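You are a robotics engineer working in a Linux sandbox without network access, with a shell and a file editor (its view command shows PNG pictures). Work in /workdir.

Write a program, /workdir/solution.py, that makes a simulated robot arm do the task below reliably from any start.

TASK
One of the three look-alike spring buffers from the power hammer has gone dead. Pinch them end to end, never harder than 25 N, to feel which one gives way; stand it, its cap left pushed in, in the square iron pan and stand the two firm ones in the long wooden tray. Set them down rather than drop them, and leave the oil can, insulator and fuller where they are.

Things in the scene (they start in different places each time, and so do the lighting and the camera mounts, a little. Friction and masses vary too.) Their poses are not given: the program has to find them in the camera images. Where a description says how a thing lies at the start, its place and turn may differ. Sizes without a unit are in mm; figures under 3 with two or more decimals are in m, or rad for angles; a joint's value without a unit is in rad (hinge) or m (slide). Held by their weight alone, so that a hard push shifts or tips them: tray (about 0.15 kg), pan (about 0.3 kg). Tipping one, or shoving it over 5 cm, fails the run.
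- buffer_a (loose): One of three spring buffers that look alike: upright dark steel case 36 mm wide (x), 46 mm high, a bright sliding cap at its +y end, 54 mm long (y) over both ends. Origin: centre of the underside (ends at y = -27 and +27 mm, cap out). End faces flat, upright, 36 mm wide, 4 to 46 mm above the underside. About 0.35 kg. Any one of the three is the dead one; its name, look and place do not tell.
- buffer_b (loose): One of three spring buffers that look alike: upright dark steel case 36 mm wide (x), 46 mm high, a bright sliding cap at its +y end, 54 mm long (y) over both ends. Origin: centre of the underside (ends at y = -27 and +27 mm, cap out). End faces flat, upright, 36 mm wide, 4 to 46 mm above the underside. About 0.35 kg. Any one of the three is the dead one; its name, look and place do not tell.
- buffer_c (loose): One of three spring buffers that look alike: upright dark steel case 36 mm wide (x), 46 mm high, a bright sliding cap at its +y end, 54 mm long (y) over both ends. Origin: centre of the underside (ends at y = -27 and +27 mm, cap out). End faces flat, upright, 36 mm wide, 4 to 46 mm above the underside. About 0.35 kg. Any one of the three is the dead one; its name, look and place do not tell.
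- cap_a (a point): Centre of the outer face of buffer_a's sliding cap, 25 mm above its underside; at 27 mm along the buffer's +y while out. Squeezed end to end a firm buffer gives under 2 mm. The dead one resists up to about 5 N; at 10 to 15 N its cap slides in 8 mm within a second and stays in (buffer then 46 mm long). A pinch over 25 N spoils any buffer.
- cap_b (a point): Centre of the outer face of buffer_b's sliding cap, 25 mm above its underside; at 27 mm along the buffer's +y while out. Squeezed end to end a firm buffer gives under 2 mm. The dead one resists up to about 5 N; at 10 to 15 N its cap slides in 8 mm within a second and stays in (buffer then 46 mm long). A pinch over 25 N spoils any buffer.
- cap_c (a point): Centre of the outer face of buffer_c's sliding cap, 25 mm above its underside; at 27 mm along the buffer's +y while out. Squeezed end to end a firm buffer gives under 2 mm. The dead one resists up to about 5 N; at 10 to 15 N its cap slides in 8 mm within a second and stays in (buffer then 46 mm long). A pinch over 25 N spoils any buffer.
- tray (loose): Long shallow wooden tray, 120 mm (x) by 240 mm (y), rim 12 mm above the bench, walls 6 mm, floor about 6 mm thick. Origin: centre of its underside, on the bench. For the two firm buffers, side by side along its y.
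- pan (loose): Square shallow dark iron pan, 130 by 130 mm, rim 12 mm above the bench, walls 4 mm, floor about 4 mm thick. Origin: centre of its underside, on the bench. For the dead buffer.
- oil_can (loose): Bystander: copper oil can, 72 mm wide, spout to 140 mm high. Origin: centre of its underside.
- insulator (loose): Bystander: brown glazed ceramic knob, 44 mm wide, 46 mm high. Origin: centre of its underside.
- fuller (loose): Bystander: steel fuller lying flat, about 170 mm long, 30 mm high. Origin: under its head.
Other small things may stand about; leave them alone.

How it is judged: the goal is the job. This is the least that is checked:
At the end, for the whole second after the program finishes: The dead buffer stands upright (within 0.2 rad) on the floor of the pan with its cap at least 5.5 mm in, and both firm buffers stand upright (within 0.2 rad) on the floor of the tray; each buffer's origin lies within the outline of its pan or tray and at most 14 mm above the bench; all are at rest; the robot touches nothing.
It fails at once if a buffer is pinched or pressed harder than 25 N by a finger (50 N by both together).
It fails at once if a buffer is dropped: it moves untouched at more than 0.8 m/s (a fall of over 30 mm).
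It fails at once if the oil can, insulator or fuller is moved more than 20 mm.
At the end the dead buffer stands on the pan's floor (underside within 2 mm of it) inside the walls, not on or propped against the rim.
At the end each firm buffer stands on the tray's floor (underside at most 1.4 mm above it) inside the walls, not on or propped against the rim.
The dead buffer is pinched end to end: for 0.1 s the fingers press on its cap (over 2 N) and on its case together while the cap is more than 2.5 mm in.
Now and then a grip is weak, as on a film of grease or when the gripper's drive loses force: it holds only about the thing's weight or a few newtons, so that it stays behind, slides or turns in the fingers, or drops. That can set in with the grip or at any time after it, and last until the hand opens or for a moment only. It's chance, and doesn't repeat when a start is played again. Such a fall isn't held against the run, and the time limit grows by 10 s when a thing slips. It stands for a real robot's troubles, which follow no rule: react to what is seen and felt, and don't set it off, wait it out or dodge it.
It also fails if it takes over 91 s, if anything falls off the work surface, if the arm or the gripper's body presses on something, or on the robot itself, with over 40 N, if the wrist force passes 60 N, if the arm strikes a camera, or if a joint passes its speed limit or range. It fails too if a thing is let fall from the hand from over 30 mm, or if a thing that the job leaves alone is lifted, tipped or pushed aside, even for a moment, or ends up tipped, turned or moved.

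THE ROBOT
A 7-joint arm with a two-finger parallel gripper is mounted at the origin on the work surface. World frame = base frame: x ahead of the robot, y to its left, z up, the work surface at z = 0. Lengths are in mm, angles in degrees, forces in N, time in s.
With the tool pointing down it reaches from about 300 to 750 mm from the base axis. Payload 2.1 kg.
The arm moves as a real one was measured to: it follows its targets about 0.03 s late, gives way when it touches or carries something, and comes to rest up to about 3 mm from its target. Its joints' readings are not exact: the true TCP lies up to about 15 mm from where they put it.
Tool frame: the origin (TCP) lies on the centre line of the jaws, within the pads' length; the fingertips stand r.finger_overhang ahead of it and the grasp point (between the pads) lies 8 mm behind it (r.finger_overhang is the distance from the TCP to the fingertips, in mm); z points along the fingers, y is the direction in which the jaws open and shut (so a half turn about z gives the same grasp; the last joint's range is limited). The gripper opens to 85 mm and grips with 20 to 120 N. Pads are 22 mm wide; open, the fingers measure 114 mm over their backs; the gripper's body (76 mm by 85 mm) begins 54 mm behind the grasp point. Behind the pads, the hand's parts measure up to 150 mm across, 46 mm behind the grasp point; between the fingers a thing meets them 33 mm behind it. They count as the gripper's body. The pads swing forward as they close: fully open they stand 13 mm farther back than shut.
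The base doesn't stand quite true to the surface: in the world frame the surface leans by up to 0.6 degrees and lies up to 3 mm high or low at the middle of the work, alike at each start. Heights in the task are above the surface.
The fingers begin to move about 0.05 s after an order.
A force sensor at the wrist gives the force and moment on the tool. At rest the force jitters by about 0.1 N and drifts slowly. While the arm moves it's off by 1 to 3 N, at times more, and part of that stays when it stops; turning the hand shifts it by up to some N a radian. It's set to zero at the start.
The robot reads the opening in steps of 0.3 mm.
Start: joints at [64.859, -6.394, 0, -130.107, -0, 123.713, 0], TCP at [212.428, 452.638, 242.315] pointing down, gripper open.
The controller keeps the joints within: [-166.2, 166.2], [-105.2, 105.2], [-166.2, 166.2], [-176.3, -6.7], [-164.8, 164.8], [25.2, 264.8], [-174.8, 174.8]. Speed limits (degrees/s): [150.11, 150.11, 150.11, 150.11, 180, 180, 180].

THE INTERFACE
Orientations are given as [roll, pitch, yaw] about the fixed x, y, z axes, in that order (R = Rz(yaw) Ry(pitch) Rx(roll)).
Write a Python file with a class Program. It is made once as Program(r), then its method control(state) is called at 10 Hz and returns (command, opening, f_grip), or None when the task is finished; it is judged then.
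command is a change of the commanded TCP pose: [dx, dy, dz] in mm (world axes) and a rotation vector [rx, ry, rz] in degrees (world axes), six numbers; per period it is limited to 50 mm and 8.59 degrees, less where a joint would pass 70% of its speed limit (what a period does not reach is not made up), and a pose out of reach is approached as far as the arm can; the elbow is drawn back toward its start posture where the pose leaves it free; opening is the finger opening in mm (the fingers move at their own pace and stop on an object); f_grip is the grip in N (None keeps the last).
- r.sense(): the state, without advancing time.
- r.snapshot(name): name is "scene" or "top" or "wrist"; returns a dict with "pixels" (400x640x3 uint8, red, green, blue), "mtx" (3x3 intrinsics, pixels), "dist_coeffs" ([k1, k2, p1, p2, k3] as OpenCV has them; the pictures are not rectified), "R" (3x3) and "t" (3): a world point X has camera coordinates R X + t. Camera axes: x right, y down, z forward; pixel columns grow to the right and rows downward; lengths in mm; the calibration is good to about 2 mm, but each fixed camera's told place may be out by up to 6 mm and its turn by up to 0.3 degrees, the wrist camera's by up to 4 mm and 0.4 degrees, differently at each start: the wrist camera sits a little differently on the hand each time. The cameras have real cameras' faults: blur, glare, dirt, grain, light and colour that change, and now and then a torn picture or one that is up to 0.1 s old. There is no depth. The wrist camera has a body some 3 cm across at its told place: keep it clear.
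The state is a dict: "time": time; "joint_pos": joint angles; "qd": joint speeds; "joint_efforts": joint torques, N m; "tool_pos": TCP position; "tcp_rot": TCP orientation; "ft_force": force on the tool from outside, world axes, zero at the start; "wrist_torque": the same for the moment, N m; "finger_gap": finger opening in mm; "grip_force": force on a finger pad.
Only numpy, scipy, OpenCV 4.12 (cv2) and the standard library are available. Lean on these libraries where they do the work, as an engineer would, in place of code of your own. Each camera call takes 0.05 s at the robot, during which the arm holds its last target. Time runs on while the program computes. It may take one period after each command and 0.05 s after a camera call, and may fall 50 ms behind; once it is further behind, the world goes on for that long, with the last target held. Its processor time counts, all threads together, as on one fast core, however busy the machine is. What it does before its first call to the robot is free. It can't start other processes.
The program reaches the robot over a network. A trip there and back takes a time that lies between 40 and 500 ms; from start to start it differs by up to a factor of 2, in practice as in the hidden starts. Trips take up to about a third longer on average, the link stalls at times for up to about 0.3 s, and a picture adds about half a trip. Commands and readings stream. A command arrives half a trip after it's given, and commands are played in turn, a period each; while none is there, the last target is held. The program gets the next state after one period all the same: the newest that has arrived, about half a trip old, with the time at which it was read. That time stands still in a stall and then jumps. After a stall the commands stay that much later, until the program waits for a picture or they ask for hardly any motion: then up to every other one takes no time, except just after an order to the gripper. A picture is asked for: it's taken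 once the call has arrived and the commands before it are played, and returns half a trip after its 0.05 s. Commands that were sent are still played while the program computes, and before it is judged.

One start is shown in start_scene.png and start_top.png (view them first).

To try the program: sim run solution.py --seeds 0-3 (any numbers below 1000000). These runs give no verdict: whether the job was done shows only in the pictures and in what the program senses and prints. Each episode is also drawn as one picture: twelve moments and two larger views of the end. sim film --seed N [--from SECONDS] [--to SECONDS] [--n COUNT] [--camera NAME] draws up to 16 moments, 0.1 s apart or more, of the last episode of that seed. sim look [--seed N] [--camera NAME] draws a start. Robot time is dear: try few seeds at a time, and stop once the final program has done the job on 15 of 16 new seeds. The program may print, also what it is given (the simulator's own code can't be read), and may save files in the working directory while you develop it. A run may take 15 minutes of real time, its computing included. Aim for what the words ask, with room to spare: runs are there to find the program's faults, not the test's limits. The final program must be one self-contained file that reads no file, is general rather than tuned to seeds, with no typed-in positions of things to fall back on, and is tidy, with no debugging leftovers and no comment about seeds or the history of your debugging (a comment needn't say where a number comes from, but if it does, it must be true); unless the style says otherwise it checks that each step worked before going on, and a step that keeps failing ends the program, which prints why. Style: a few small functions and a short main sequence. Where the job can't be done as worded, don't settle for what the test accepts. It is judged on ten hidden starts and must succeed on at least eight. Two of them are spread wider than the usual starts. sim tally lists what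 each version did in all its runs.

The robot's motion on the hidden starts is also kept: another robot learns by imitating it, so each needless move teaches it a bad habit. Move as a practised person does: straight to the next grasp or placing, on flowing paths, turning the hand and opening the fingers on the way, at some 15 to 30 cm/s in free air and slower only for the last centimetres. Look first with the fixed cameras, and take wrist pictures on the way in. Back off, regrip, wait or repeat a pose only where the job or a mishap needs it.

View /workdir/start_scene.png

View /workdir/start_top.png

```bash
cd /workdir; ls -la; sim --help; sim run --help; sim look --help; sim film --help; nproc; python3 -c "import cv2,scipy,numpy;print(cv2.__version__,scipy.__version__,numpy.__version__)"
```

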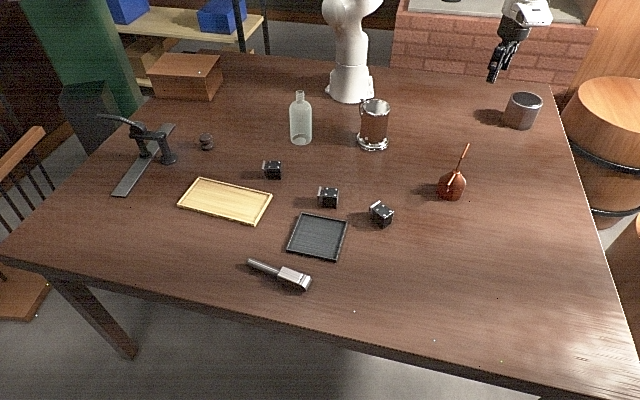

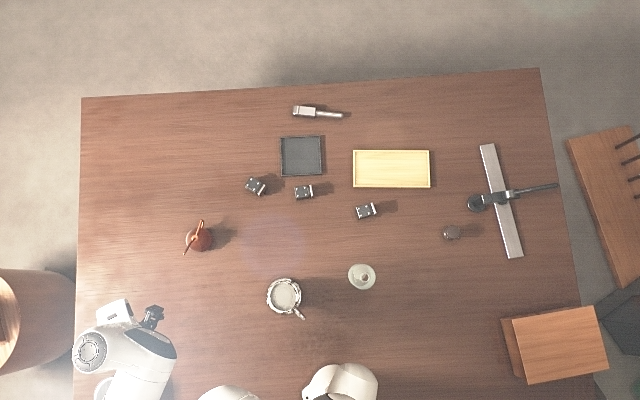

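```text
total 840
drwxr-xr-x  3 agent agent   4096 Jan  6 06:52 .
drwxr-xr-x 23 root  root    4096 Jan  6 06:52 ..
drwxr-xr-x  2 agent agent   4096 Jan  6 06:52 pics
-rw-r--r--  1 agent agent 475135 Jan  1  1970 start_scene.png
-rw-r--r--  1 agent agent 371159 Jan  1  1970 start_top.png
usage: sim [-h] {run,look,film,tally} ...

positional arguments:
  {run,look,film,tally}

options:
  -h, --help            show this help message and exit
usage: sim run [-h] [--seeds SEEDS] [--film] program

positional arguments:
  program

options:
  -h, --help     show this help message and exit
  --seeds SEEDS
  --film
usage: sim look [-h] [--seed SEED] [--camera CAMERA]

options:
  -h, --help       show this help message and exit
  --seed SEED
  --camera CAMERA
usage: sim film [-h] [--seed SEED] [--from START] [--to STOP] [--n N]
                [--camera CAMERA]

options:
  -h, --help       show this help message and exit
  --seed SEED
  --from START
  --to STOP
  --n N
  --camera CAMERA
4
4.12.0 1.16.1 2.3.5
```

```bash
cd /workdir; for s in 0 1 2 3 4 5; do sim look --seed $s --camera top; done; sim look --seed 0 --camera wrist; sim look --seed 0; ls -la pics; sim tally
```

```text
picture: /workdir/pics/look_1.png
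picture: /workdir/pics/look_2.png
picture: /workdir/pics/look_3.png
picture: /workdir/pics/look_4.png
picture: /workdir/pics/look_5.png
picture: /workdir/pics/look_6.png
picture: /workdir/pics/look_7.png
picture: /workdir/pics/look_8.png
total 2904
drwxr-xr-x 2 agent agent   4096 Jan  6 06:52 .
drwxr-xr-x 3 agent agent   4096 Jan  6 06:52 ..
-rw-r--r-- 1 agent agent 252111 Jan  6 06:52 look_1.png
-rw-r--r-- 1 agent agent 307805 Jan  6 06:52 look_2.png
-rw-r--r-- 1 agent agent 561145 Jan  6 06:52 look_3.png
-rw-r--r-- 1 agent agent 392013 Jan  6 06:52 look_4.png
-rw-r--r-- 1 agent agent 283379 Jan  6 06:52 look_5.png
-rw-r--r-- 1 agent agent 239158 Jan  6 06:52 look_6.png
-rw-r--r-- 1 agent agent 314329 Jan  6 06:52 look_7.png
-rw-r--r-- 1 agent agent 601227 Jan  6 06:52 look_8.png
no runs yet
```

```bash
cd /workdir; python3 -c "
import cv2,numpy as np
I=[cv2.imread(f'pics/look_{i}.png') for i in range(1,9)]
print([i.shape for i in I])
cv2.imwrite('m.png',np.vstack([np.hstack(I[i:i+2]) for i in range(0,8,2)]))"
```

View /workdir/m.png

```text
[(400, 640, 3), (400, 640, 3), (400, 640, 3), (400, 640, 3), (400, 640, 3), (400, 640, 3), (400, 640, 3), (400, 640, 3)]
```

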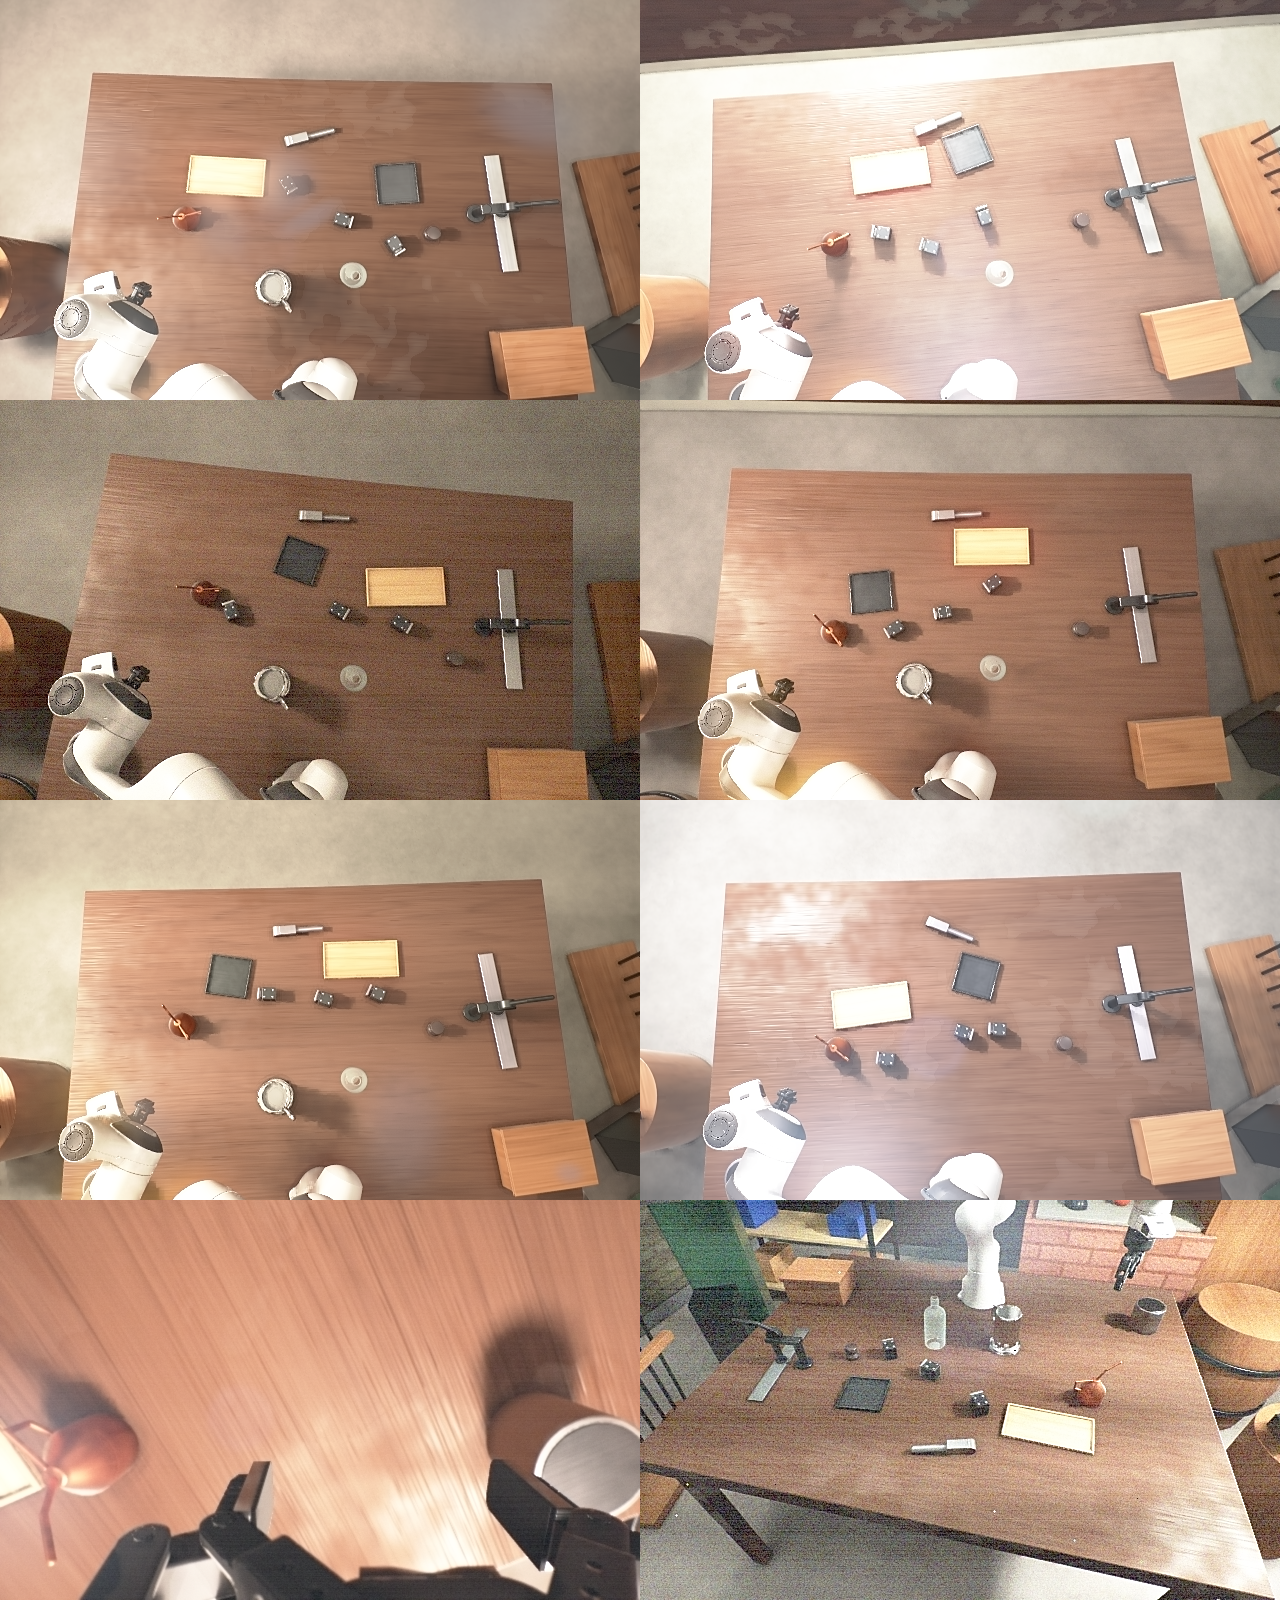

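```bash
cd /workdir; mkdir -p d; cat > cap.py <<'E'
import pickle,numpy as np,time,glob
class Program:
    def __init__(s,r): s.r=r
    def control(s,st):
        r=s.r
        d={n:r.snapshot(n) for n in('top','scene','wrist')}
        d['st']=st; d['top2']=r.snapshot('top')
        print(st, r.finger_overhang,[a for a in dir(r) if a[0]!='_'], r.sense()['time'])
        for n in ('top','scene','wrist'): print(n,{k:np.round(v,3).tolist() for k,v in d[n].items() if k!='pixels'})
        pickle.dump(d,open('/workdir/d/s%d.pk'%len(glob.glob('/workdir/d/s*.pk')),'wb'))
        return None
E
time sim run cap.py --seeds 0; ls d
```

```text
seed 0: ran (1.86 s)
  peaks (forces smoothed over 0.04 s; joint_speed as a share of its limit): {'wrist_N': 0.04, 'joint_speed': 0.0}
  printed:
    {'time': 0.0, 'joint_pos': array([ 6.48455597e+01, -6.43852021e+00, -3.38441122e-05, -1.30243477e+02,
           -3.73946239e-03,  1.23737748e+02,  1.16092813e-04]), 'qd': array([-0.12820212, -0.06271559, -0.11264597, -0.01007004,  0.05287922,
            0.21574955,  0.01148527]), 'joint_efforts': array([  0.19771834, -27.18803366,   0.10613701,  23.61415414,
             0.66443491,   2.58804379,   0.09576019]), 'tool_pos': array([212.20386094, 451.86093553, 241.66230263]), 'tcp_rot': array([1.79996896e+02, 6.72089443e-02, 6.48474868e+01]), 'ft_force': array([0., 0., 0.]), 'wrist_torque': array([-0.00225132, -0.00145624, -0.00338634]), 'grip_force': 0.0, 'finger_gap': 85.39999999999999} 11.0 ['PlanningError', 'finger_overhang', 'sense', 'snapshot'] 0.5333
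    top {'mtx': [[485.0, 0.0, 310.5], [0.0, 485.0, 179.0], [0.0, 0.0, 1.0]], 'dist_coeffs': [0.16, -0.22, 0.0, 0.0, 0.0], 'R': [[0.02, -1.0, 0.005], [-0.977, -0.02, -0.212], [0.212, -0.001, -0.977]], 't': [14.003, 596.299, 1424.336]}
    scene {'mtx': [[381.24, 0.0, 312.84], [0.0, 380.86, 198.35], [0.0, 0.0, 1.0]], 'dist_coeffs': [0.0, 0.0, 0.0, 0.0, 0.0], 'R': [[-0.22, 0.975, 0.005], [0.699, 0.161, -0.697], [-0.681, -0.15, -0.717]], 't': [107.84, -387.298, 1506.662]}
    wrist {'mtx': [[360.711, 0.0, 319.5], [0.0, 361.667, 199.5], [0.0, 0.0, 1.0]], 'dist_coeffs': [-0.067, 0.06, 0.0, 0.0, 0.0], 'R': [[-0.905, 0.425, 0.001], [0.411, 0.874, 0.259], [0.109, 0.234, -0.966]], 't': [23.003, -515.38, 249.285]}
1 run
s0.pk

real	0m7.739s
user	0m0.049s
sys	0m0.009s
```

```bash
cd /workdir; sim run cap.py --seeds 1-15 | grep -E "seed|top|scene"|cut -c1-330; ls d; cat > u.py <<'E'
import pickle,cv2,numpy as np
from scipy.spatial.transform import Rotation as Rot
def proj(c,X):
    X=np.asarray(X,float);return cv2.projectPoints(X.reshape(-1,3),cv2.Rodrigues(np.array(c['R']))[0],np.array(c['t'],float),np.array(c['mtx']),np.array(c['dist_coeffs'],float))[0].reshape(X.shape[:-1]+(2,))
def ortho(c,z,x0=200,x1=850,y0=-450,y1=450,s=1.5):
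    xs=np.arange(x1,x0,-s);ys=np.arange(y1,y0,-s)
    X=np.stack([*np.meshgrid(xs,ys,indexing='ij'),np.full((len(xs),len(ys)),z)],-1)
    m=proj(c,X).astype('f4');return cv2.remap(c['pixels'],m[...,0],m[...,1],cv2.INTER_CUBIC)[...,::-1]
E
python3 -c "
from u import *
D=[pickle.load(open(f'd/s{i}.pk','rb')) for i in range(16)]
I=[ortho(d['top'],20) for d in D]
cv2.imwrite('m.png',np.vstack([np.hstack(I[i:i+3]) for i in range(4,16,3)]))
d=D[0];st=d['st'];R=Rot.from_euler('xyz',st['tcp_rot'],degrees=True).as_matrix();c=d['wrist']
print(R.T@(-c['R'].T@c['t']-st['tool_pos']),c['R']@R)
"
```

View /workdir/m.png

```text
seed 1: ran (1.86 s)
    top {'mtx': [[485.0, 0.0, 310.5], [0.0, 485.0, 179.0], [0.0, 0.0, 1.0]], 'dist_coeffs': [0.16, -0.22, 0.0, 0.0, 0.0], 'R': [[-0.087, -0.996, 0.0], [-0.972, 0.085, -0.218], [0.217, -0.019, -0.976]], 't': [72.58, 595.061, 1404.135]}
    scene {'mtx': [[381.24, 0.0, 312.84], [0.0, 380.86, 198.35], [0.0, 0.0, 1.0]], 'dist_coeffs': [0.0, 0.0, 0.0, 0.0, 0.0], 'R': [[-0.241, 0.97, -0.016], [0.719, 0.168, -0.675], [-0.652, -0.174, -0.738]], 't': [129.571, -425.252, 1483.596]}
seed 2: ran (1.89 s)
    top {'mtx': [[485.0, 0.0, 310.5], [0.0, 485.0, 179.0], [0.0, 0.0, 1.0]], 'dist_coeffs': [0.16, -0.22, 0.0, 0.0, 0.0], 'R': [[0.11, -0.994, 0.002], [-0.971, -0.108, -0.215], [0.214, 0.022, -0.977]], 't': [-13.375, 593.81, 1406.724]}
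    scene {'mtx': [[381.24, 0.0, 312.84], [0.0, 380.86, 198.35], [0.0, 0.0, 1.0]], 'dist_coeffs': [0.0, 0.0, 0.0, 0.0, 0.0], 'R': [[-0.25, 0.968, 0.012], [0.698, 0.188, -0.691], [-0.671, -0.164, -0.723]], 't': [109.592, -386.596, 1483.145]}
seed 3: ran (1.89 s)
    top {'mtx': [[485.0, 0.0, 310.5], [0.0, 485.0, 179.0], [0.0, 0.0, 1.0]], 'dist_coeffs': [0.16, -0.22, 0.0, 0.0, 0.0], 'R': [[0.015, -1.0, 0.001], [-0.983, -0.015, -0.181], [0.181, 0.002, -0.983]], 't': [10.873, 579.39, 1453.531]}
    scene {'mtx': [[381.24, 0.0, 312.84], [0.0, 380.86, 198.35], [0.0, 0.0, 1.0]], 'dist_coeffs': [0.0, 0.0, 0.0, 0.0, 0.0], 'R': [[-0.26, 0.966, -0.006], [0.689, 0.181, -0.702], [-0.677, -0.187, -0.712]], 't': [142.608, -374.143, 1498.736]}
seed 4: ran (2.13 s)
    top {'mtx': [[485.0, 0.0, 310.5], [0.0, 485.0, 179.0], [0.0, 0.0, 1.0]], 'dist_coeffs': [0.16, -0.22, 0.0, 0.0, 0.0], 'R': [[-0.029, -1.0, -0.005], [-0.977, 0.029, -0.213], [0.213, -0.002, -0.977]], 't': [34.943, 612.893, 1426.166]}
    scene {'mtx': [[381.24, 0.0, 312.84], [0.0, 380.86, 198.35], [0.0, 0.0, 1.0]], 'dist_coeffs': [0.0, 0.0, 0.0, 0.0, 0.0], 'R': [[-0.243, 0.97, 0.012], [0.66, 0.174, -0.73], [-0.711, -0.169, -0.683]], 't': [119.37, -331.449, 1526.996]}
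seed 5: ran (1.88 s)
    top {'mtx': [[485.0, 0.0, 310.5], [0.0, 485.0, 179.0], [0.0, 0.0, 1.0]], 'dist_coeffs': [0.16, -0.22, 0.0, 0.0, 0.0], 'R': [[-0.03, -1.0, 0.001], [-0.978, 0.029, -0.206], [0.206, -0.007, -0.979]], 't': [34.155, 591.861, 1440.685]}
    scene {'mtx': [[381.24, 0.0, 312.84], [0.0, 380.86, 198.35], [0.0, 0.0, 1.0]], 'dist_coeffs': [0.0, 0.0, 0.0, 0.0, 0.0], 'R': [[-0.25, 0.968, -0.004], [0.684, 0.174, -0.708], [-0.685, -0.18, -0.706]], 't': [138.58, -375.401, 1518.73]}
seed 6: ran (2.05 s)
    top {'mtx': [[485.0, 0.0, 310.5], [0.0, 485.0, 179.0], [0.0, 0.0, 1.0]], 'dist_coeffs': [0.16, -0.22, 0.0, 0.0, 0.0], 'R': [[-0.01, -1.0, 0.008], [-0.973, 0.008, -0.229], [0.229, -0.01, -0.973]], 't': [22.924, 610.224, 1396.053]}
    scene {'mtx': [[381.24, 0.0, 312.84], [0.0, 380.86, 198.35], [0.0, 0.0, 1.0]], 'dist_coeffs': [0.0, 0.0, 0.0, 0.0, 0.0], 'R': [[-0.252, 0.968, 0.009], [0.69, 0.186, -0.7], [-0.679, -0.171, -0.714]], 't': [121.626, -380.842, 1515.341]}
seed 7: ran (1.87 s)
    top {'mtx': [[485.0, 0.0, 310.5], [0.0, 485.0, 179.0], [0.0, 0.0, 1.0]], 'dist_coeffs': [0.16, -0.22, 0.0, 0.0, 0.0], 'R': [[0.089, -0.996, 0.009], [-0.97, -0.089, -0.228], [0.228, 0.011, -0.974]], 't': [-9.867, 602.257, 1408.465]}
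    scene {'mtx': [[381.24, 0.0, 312.84], [0.0, 380.86, 198.35], [0.0, 0.0, 1.0]], 'dist_coeffs': [0.0, 0.0, 0.0, 0.0, 0.0], 'R': [[-0.216, 0.976, -0.02], [0.708, 0.142, -0.691], [-0.672, -0.164, -0.722]], 't': [109.872, -401.428, 1468.466]}
seed 8: ran (2.0 s)
    top {'mtx': [[485.0, 0.0, 310.5], [0.0, 485.0, 179.0], [0.0, 0.0, 1.0]], 'dist_coeffs': [0.16, -0.22, 0.0, 0.0, 0.0], 'R': [[-0.006, -1.0, 0.008], [-0.978, 0.004, -0.21], [0.21, -0.009, -0.978]], 't': [31.336, 595.814, 1441.739]}
    scene {'mtx': [[381.24, 0.0, 312.84], [0.0, 380.86, 198.35], [0.0, 0.0, 1.0]], 'dist_coeffs': [0.0, 0.0, 0.0, 0.0, 0.0], 'R': [[-0.269, 0.963, -0.003], [0.683, 0.188, -0.706], [-0.679, -0.192, -0.708]], 't': [142.598, -375.123, 1508.343]}
seed 9: ran (2.07 s)
    top {'mtx': [[485.0, 0.0, 310.5], [0.0, 485.0, 179.0], [0.0, 0.0, 1.0]], 'dist_coeffs': [0.16, -0.22, 0.0, 0.0, 0.0], 'R': [[0.085, -0.996, 0.007], [-0.973, -0.085, -0.215], [0.215, 0.011, -0.977]], 't': [-13.787, 614.639, 1418.061]}
    scene {'mtx': [[381.24, 0.0, 312.84], [0.0, 380.86, 198.35], [0.0, 0.0, 1.0]], 'dist_coeffs': [0.0, 0.0, 0.0, 0.0, 0.0], 'R': [[-0.223, 0.975, 0.01], [0.702, 0.168, -0.692], [-0.676, -0.147, -0.722]], 't': [81.212, -378.315, 1489.851]}
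seed 10: ran (2.08 s)
    top {'mtx': [[485.0, 0.0, 310.5], [0.0, 485.0, 179.0], [0.0, 0.0, 1.0]], 'dist_coeffs': [0.16, -0.22, 0.0, 0.0, 0.0], 'R': [[0.063, -0.998, -0.009], [-0.974, -0.059, -0.217], [0.216, 0.022, -0.976]], 't': [17.259, 600.44, 1424.486]}
    scene {'mtx': [[381.24, 0.0, 312.84], [0.0, 380.86, 198.35], [0.0, 0.0, 1.0]], 'dist_coeffs': [0.0, 0.0, 0.0, 0.0, 0.0], 'R': [[-0.264, 0.964, 0.02], [0.68, 0.201, -0.705], [-0.684, -0.173, -0.709]], 't': [145.728, -389.829, 1502.125]}
seed 11: ran (2.12 s)
    top {'mtx': [[485.0, 0.0, 310.5], [0.0, 485.0, 179.0], [0.0, 0.0, 1.0]], 'dist_coeffs': [0.16, -0.22, 0.0, 0.0, 0.0], 'R': [[-0.002, -1.0, -0.011], [-0.982, 0.004, -0.188], [0.188, 0.011, -0.982]], 't': [46.873, 573.951, 1452.008]}
    scene {'mtx': [[381.24, 0.0, 312.84], [0.0, 380.86, 198.35], [0.0, 0.0, 1.0]], 'dist_coeffs': [0.0, 0.0, 0.0, 0.0, 0.0], 'R': [[-0.218, 0.976, -0.009], [0.719, 0.155, -0.677], [-0.66, -0.154, -0.736]], 't': [96.605, -413.442, 1490.734]}
seed 12: ran (1.97 s)
    top {'mtx': [[485.0, 0.0, 310.5], [0.0, 485.0, 179.0], [0.0, 0.0, 1.0]], 'dist_coeffs': [0.16, -0.22, 0.0, 0.0, 0.0], 'R': [[0.012, -1.0, 0.002], [-0.979, -0.012, -0.202], [0.202, 0.0, -0.979]], 't': [34.979, 586.217, 1416.773]}
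    scene {'mtx': [[381.24, 0.0, 312.84], [0.0, 380.86, 198.35], [0.0, 0.0, 1.0]], 'dist_coeffs': [0.0, 0.0, 0.0, 0.0, 0.0], 'R': [[-0.235, 0.972, 0.005], [0.685, 0.169, -0.709], [-0.69, -0.163, -0.705]], 't': [101.144, -388.57, 1510.654]}
seed 13: ran (1.87 s)
    top {'mtx': [[485.0, 0.0, 310.5], [0.0, 485.0, 179.0], [0.0, 0.0, 1.0]], 'dist_coeffs': [0.16, -0.22, 0.0, 0.0, 0.0], 'R': [[-0.016, -1.0, -0.005], [-0.981, 0.017, -0.194], [0.194, 0.002, -0.981]], 't': [51.516, 594.102, 1441.099]}
    scene {'mtx': [[381.24, 0.0, 312.84], [0.0, 380.86, 198.35], [0.0, 0.0, 1.0]], 'dist_coeffs': [0.0, 0.0, 0.0, 0.0, 0.0], 'R': [[-0.221, 0.975, -0.017], [0.701, 0.147, -0.698], [-0.678, -0.166, -0.716]], 't': [88.901, -389.242, 1475.282]}
seed 14: ran (1.92 s)
    top {'mtx': [[485.0, 0.0, 310.5], [0.0, 485.0, 179.0], [0.0, 0.0, 1.0]], 'dist_coeffs': [0.16, -0.22, 0.0, 0.0, 0.0], 'R': [[0.036, -0.999, 0.003], [-0.978, -0.036, -0.206], [0.206, 0.004, -0.979]], 't': [26.975, 614.248, 1413.294]}
    scene {'mtx': [[381.24, 0.0, 312.84], [0.0, 380.86, 198.35], [0.0, 0.0, 1.0]], 'dist_coeffs': [0.0, 0.0, 0.0, 0.0, 0.0], 'R': [[-0.25, 0.968, 0.002], [0.71, 0.185, -0.68], [-0.659, -0.168, -0.733]], 't': [106.189, -400.247, 1493.222]}
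seed 15: ran (1.87 s)
    top {'mtx': [[485.0, 0.0, 310.5], [0.0, 485.0, 179.0], [0.0, 0.0, 1.0]], 'dist_coeffs': [0.16, -0.22, 0.0, 0.0, 0.0], 'R': [[0.014, -1.0, -0.005], [-0.979, -0.013, -0.203], [0.203, 0.007, -0.979]], 't': [18.858, 612.499, 1433.056]}
    scene {'mtx': [[381.24, 0.0, 312.84], [0.0, 380.86, 198.35], [0.0, 0.0, 1.0]], 'dist_coeffs': [0.0, 0.0, 0.0, 0.0, 0.0], 'R': [[-0.206, 0.978, -0.003], [0.69, 0.143, -0.71], [-0.694, -0.149, -0.704]], 't': [81.254, -371.341, 1481.785]}
s0.pk
s1.pk
s10.pk
s11.pk
s12.pk
s13.pk
s14.pk
s15.pk
s2.pk
s3.pk
s4.pk
s5.pk
s6.pk
s7.pk
s8.pk
s9.pk
[ -65.96740205   23.20953163 -132.31456379] [[ 8.89586863e-05 -9.99999839e-01 -5.60461984e-04]
 [ 9.65690044e-01  2.31457016e-04 -2.59697294e-01]
 [ 2.59697382e-01 -5.18130228e-04  9.65689909e-01]]
```

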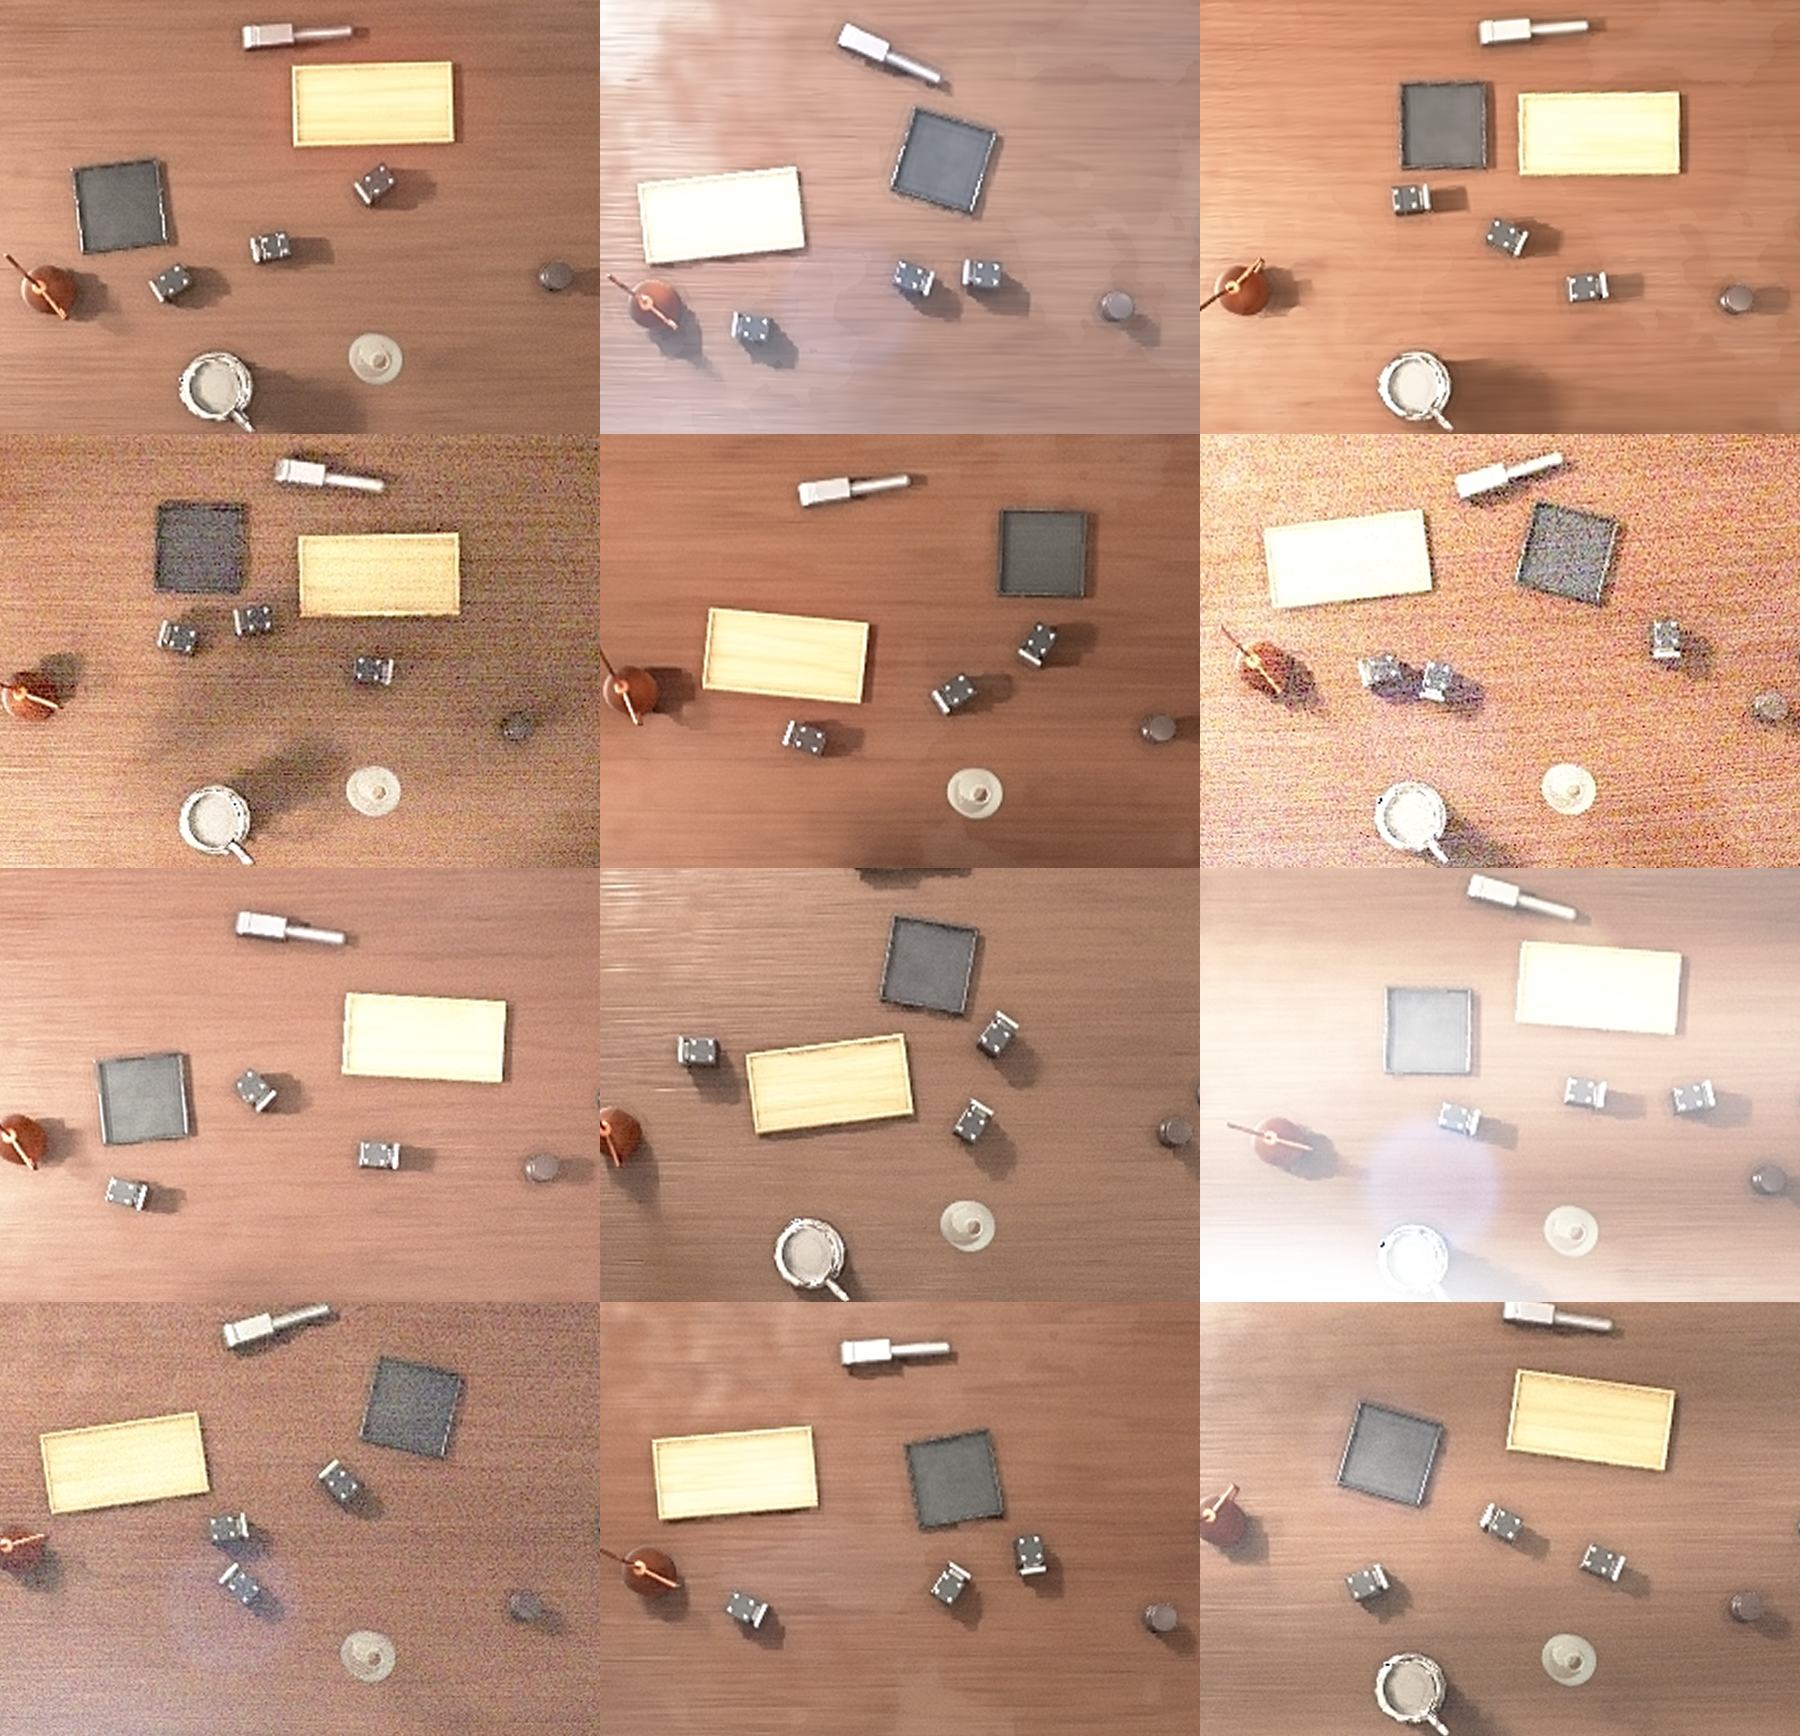

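```bash
cd /workdir; cat > e1.py <<'E'
import pickle,numpy as np
from scipy.spatial.transform import Rotation as Rot
class Program:
    def __init__(s,r): s.r=r; s.g=s.main(); s.o=85; s.L=[]; s.P=[]
    def control(s,st):
        s.st=st; s.L.append(st)
        return next(s.g,None)
    def move(s,p,yaw,T):
        p=np.array(p,float);R=Rot.from_euler('xyz',[180,0,yaw],degrees=True)
        d=p-s.p;rv=(R*s.R.inv()).as_rotvec(degrees=True);n=int(T*10)
        u=np.linspace(0,1,n+1);u=np.diff(3*u**2-2*u**3)
        for k in u: yield np.r_[d*k,rv*k],s.o,20
        s.p=p;s.R=R
    def snap(s):
        t=s.st['time'];c=s.r.snapshot('wrist');c['st']=s.r.sense();s.P.append(c);print(t,c['st']['time'],s.p,c['st']['tool_pos'],-c['R'].T@c['t'],c['st']['ft_force'])
    def main(s):
        s.p=s.st['tool_pos'].copy();s.R=Rot.from_euler('xyz',s.st['tcp_rot'],degrees=True)
        yield from s.move([480,45,200],0,2.5); s.snap()
        yield from s.move([480,45,130],0,.7); s.snap()
        yield from s.move([480,45,85],0,.7); s.snap()
        for i in range(4): yield np.zeros(6),85,20
        s.snap()
        yield from s.move([570,-113,100],40,1.5); s.snap()
        yield from s.move([690,-110,80],0,1.5); s.snap()
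        yield from s.move([540,268,80],0,2.5); s.snap()
        s.o=68
        yield from s.move([425,193,85],30,1.5); s.snap()
        pickle.dump((s.L,s.P),open('/workdir/d/e1.pk','wb'))
E
sim run e1.py --seeds 3; python3 -c "
from u import *
L,P=pickle.load(open('d/e1.pk','rb'))
I=[p['pixels'][...,::-1] for p in P]
cv2.imwrite('m.png',np.vstack([np.hstack(I[i:i+2]) for i in range(0,8,2)]))
for s in L[:48]: print(round(s['time'],2),s['tool_pos'].round(1),s['ft_force'].round(1))
"
```

View /workdir/m.png

```text
seed 3: ran (13.78 s)
  peaks (forces smoothed over 0.04 s; joint_speed as a share of its limit): {'wrist_N': 1.31, 'joint_speed': 0.32}
  printed:
    2.4667 2.6167 [480.  45. 200.] [479.62708784  44.41158328 200.12675831] [413.35898662  21.30349226 332.45087655] [-0.17212983 -0.51481552 -0.4043599 ]
    3.3167 3.4583 [480.  45. 130.] [479.8706067   44.97632871 128.65700644] [413.73971396  22.31499149 261.89572378] [-0.13011879 -0.66127438 -0.52601038]
    4.1583 4.3083 [480.  45.  85.] [479.86848526  44.9317848   84.55913329] [413.82272417  22.28334012 217.40787737] [ 0.1615189  -0.60907864 -0.09630809]
    4.7083 4.8583 [480.  45.  85.] [479.84816796  45.49359379  84.41005073] [413.92551334  22.42028925 216.79117002] [-0.2402029  -0.38392608 -0.05911964]
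    6.3583 6.5 [ 570. -113.  100.] [ 570.25450785 -113.6033917   100.31562313] [ 533.63306497 -173.30367932  232.64485729] [-0.3836462  -0.32270155 -0.13973444]
    8.0 8.15 [ 690. -110.   80.] [ 690.13165004 -109.86529544   79.81959855] [ 623.46003666 -133.03113703  211.93336899] [-0.31853417 -0.69004511 -0.24225028]
    10.65 10.8 [540. 268.  80.] [539.22578498 268.69920281  80.36040295] [473.28799721 245.14339657 212.6262787 ] [ 0.09690225 -0.78751    -0.43834338]
    12.3 12.45 [425. 193.  85.] [425.00315803 193.34099149  84.9227465 ] [379.58499017 140.8291436  217.34843394] [-0.08516261 -0.56235973 -0.28837151]
seed 3 drawn, picture: /workdir/pics/film_17_3.png
1 run
0.0 [212.2 451.9 241.7] [0. 0. 0.]
0.07 [212.3 451.8 241.7] [-0.3  0.   0. ]
0.17 [213.5 451.  241.5] [-0.8  0.6 -0. ]
0.27 [217.4 446.  240.4] [-0.8  1.1 -0.3]
0.37 [223.9 436.6 239.6] [-0.8  0.9 -0.9]
0.47 [232.  424.2 238.9] [-0.7 -0.6 -0.1]
0.57 [241.5 409.5 237.5] [-0.8  1.   0.3]
0.67 [252.8 392.6 235.5] [-0.2  0.8 -0.3]
0.77 [265.5 373.5 233.6] [-0.7  0.4 -1. ]
0.87 [279.1 352.6 231.6] [ 0.5  1.  -0.9]
0.97 [293.5 330.5 229.4] [-0.8  0.6 -0.7]
1.07 [308.7 307.2 227. ] [-0.2  0.4 -0.9]
1.17 [324.4 283.2 224.5] [-0.1  0.6 -0.6]
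1.27 [340.2 258.8 222. ] [-0.   0.1  0.1]
1.37 [356.1 234.3 219.5] [-0.2 -0.3  0.6]
1.47 [371.4 209.7 217.7] [ 0.4 -0.4 -0.4]
1.57 [386.  185.5 215.5] [-0.4 -1.3  0.2]
1.67 [400.8 162.6 212.5] [-0.7 -0.3 -0.2]
1.77 [415.5 141.  210. ] [ 0.3 -0.7  0.3]
1.87 [429.1 120.2 208. ] [ 0.4 -0.9 -0.7]
1.97 [441.2 101.2 206.2] [ 0.5 -1.2 -0.4]
2.07 [452.   84.9 204.5] [-0.6 -1.   0. ]
2.17 [461.4  70.9 202.9] [-0.3 -0.7 -0.4]
2.27 [469.1  59.6 201.7] [ 0.9 -0.9 -0.3]
2.37 [474.7  51.  200.8] [ 0.6 -0.7 -0.4]
2.47 [478.3  45.5 200.3] [ 0.4 -1.2 -0.4]
2.72 [479.5  45.2 200.1] [-0.2 -0.4 -0.2]
2.82 [479.4  45.1 197.9] [ 0.2 -0.7  1.1]
2.92 [479.   44.7 188.5] [-0.3 -0.5  0.5]
3.02 [478.8  44.7 172.6] [-0.  -0.8 -0.4]
3.12 [479.   44.9 156.3] [-0.7 -0.4 -0.7]
3.22 [479.2  44.9 142.8] [-0.  -1.3 -0.7]
3.32 [479.4  44.8 133. ] [ 0.2 -1.1 -1.1]
3.56 [480.3  45.  129.5] [-0.1 -0.6  0.3]
3.66 [479.7  45.1 128.7] [-0.1 -0.7  0.5]
3.76 [479.1  44.9 123.5] [ 0.1 -0.4  0.8]
3.86 [479.   44.8 113.1] [-0.2 -0.2 -0.5]
3.96 [479.2  44.9 102. ] [ 0.  -0.5 -0.4]
4.06 [479.5  45.   93.4] [ 0.1 -1.  -0.1]
4.16 [479.6  44.9  87.4] [ 0.4 -0.6 -0.9]
4.41 [480.   45.   84.6] [-0.2 -0.6 -0.3]
4.51 [479.9  45.2  84.6] [-0.2 -0.6 -0.1]
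4.61 [479.9  45.2  84.5] [-0.2 -0.7 -0.1]
4.71 [479.9  45.3  84.4] [-0.2 -0.5 -0.2]
4.96 [479.9  45.5  84.4] [-0.4 -0.3 -0.3]
5.06 [480.8  44.2  84.9] [ 0.   0.1 -0.6]
5.16 [483.9  38.6  86.4] [-0.2  0.1 -0.5]
5.26 [488.7  28.5  87.5] [ 0.2 -0.9 -0.3]
```

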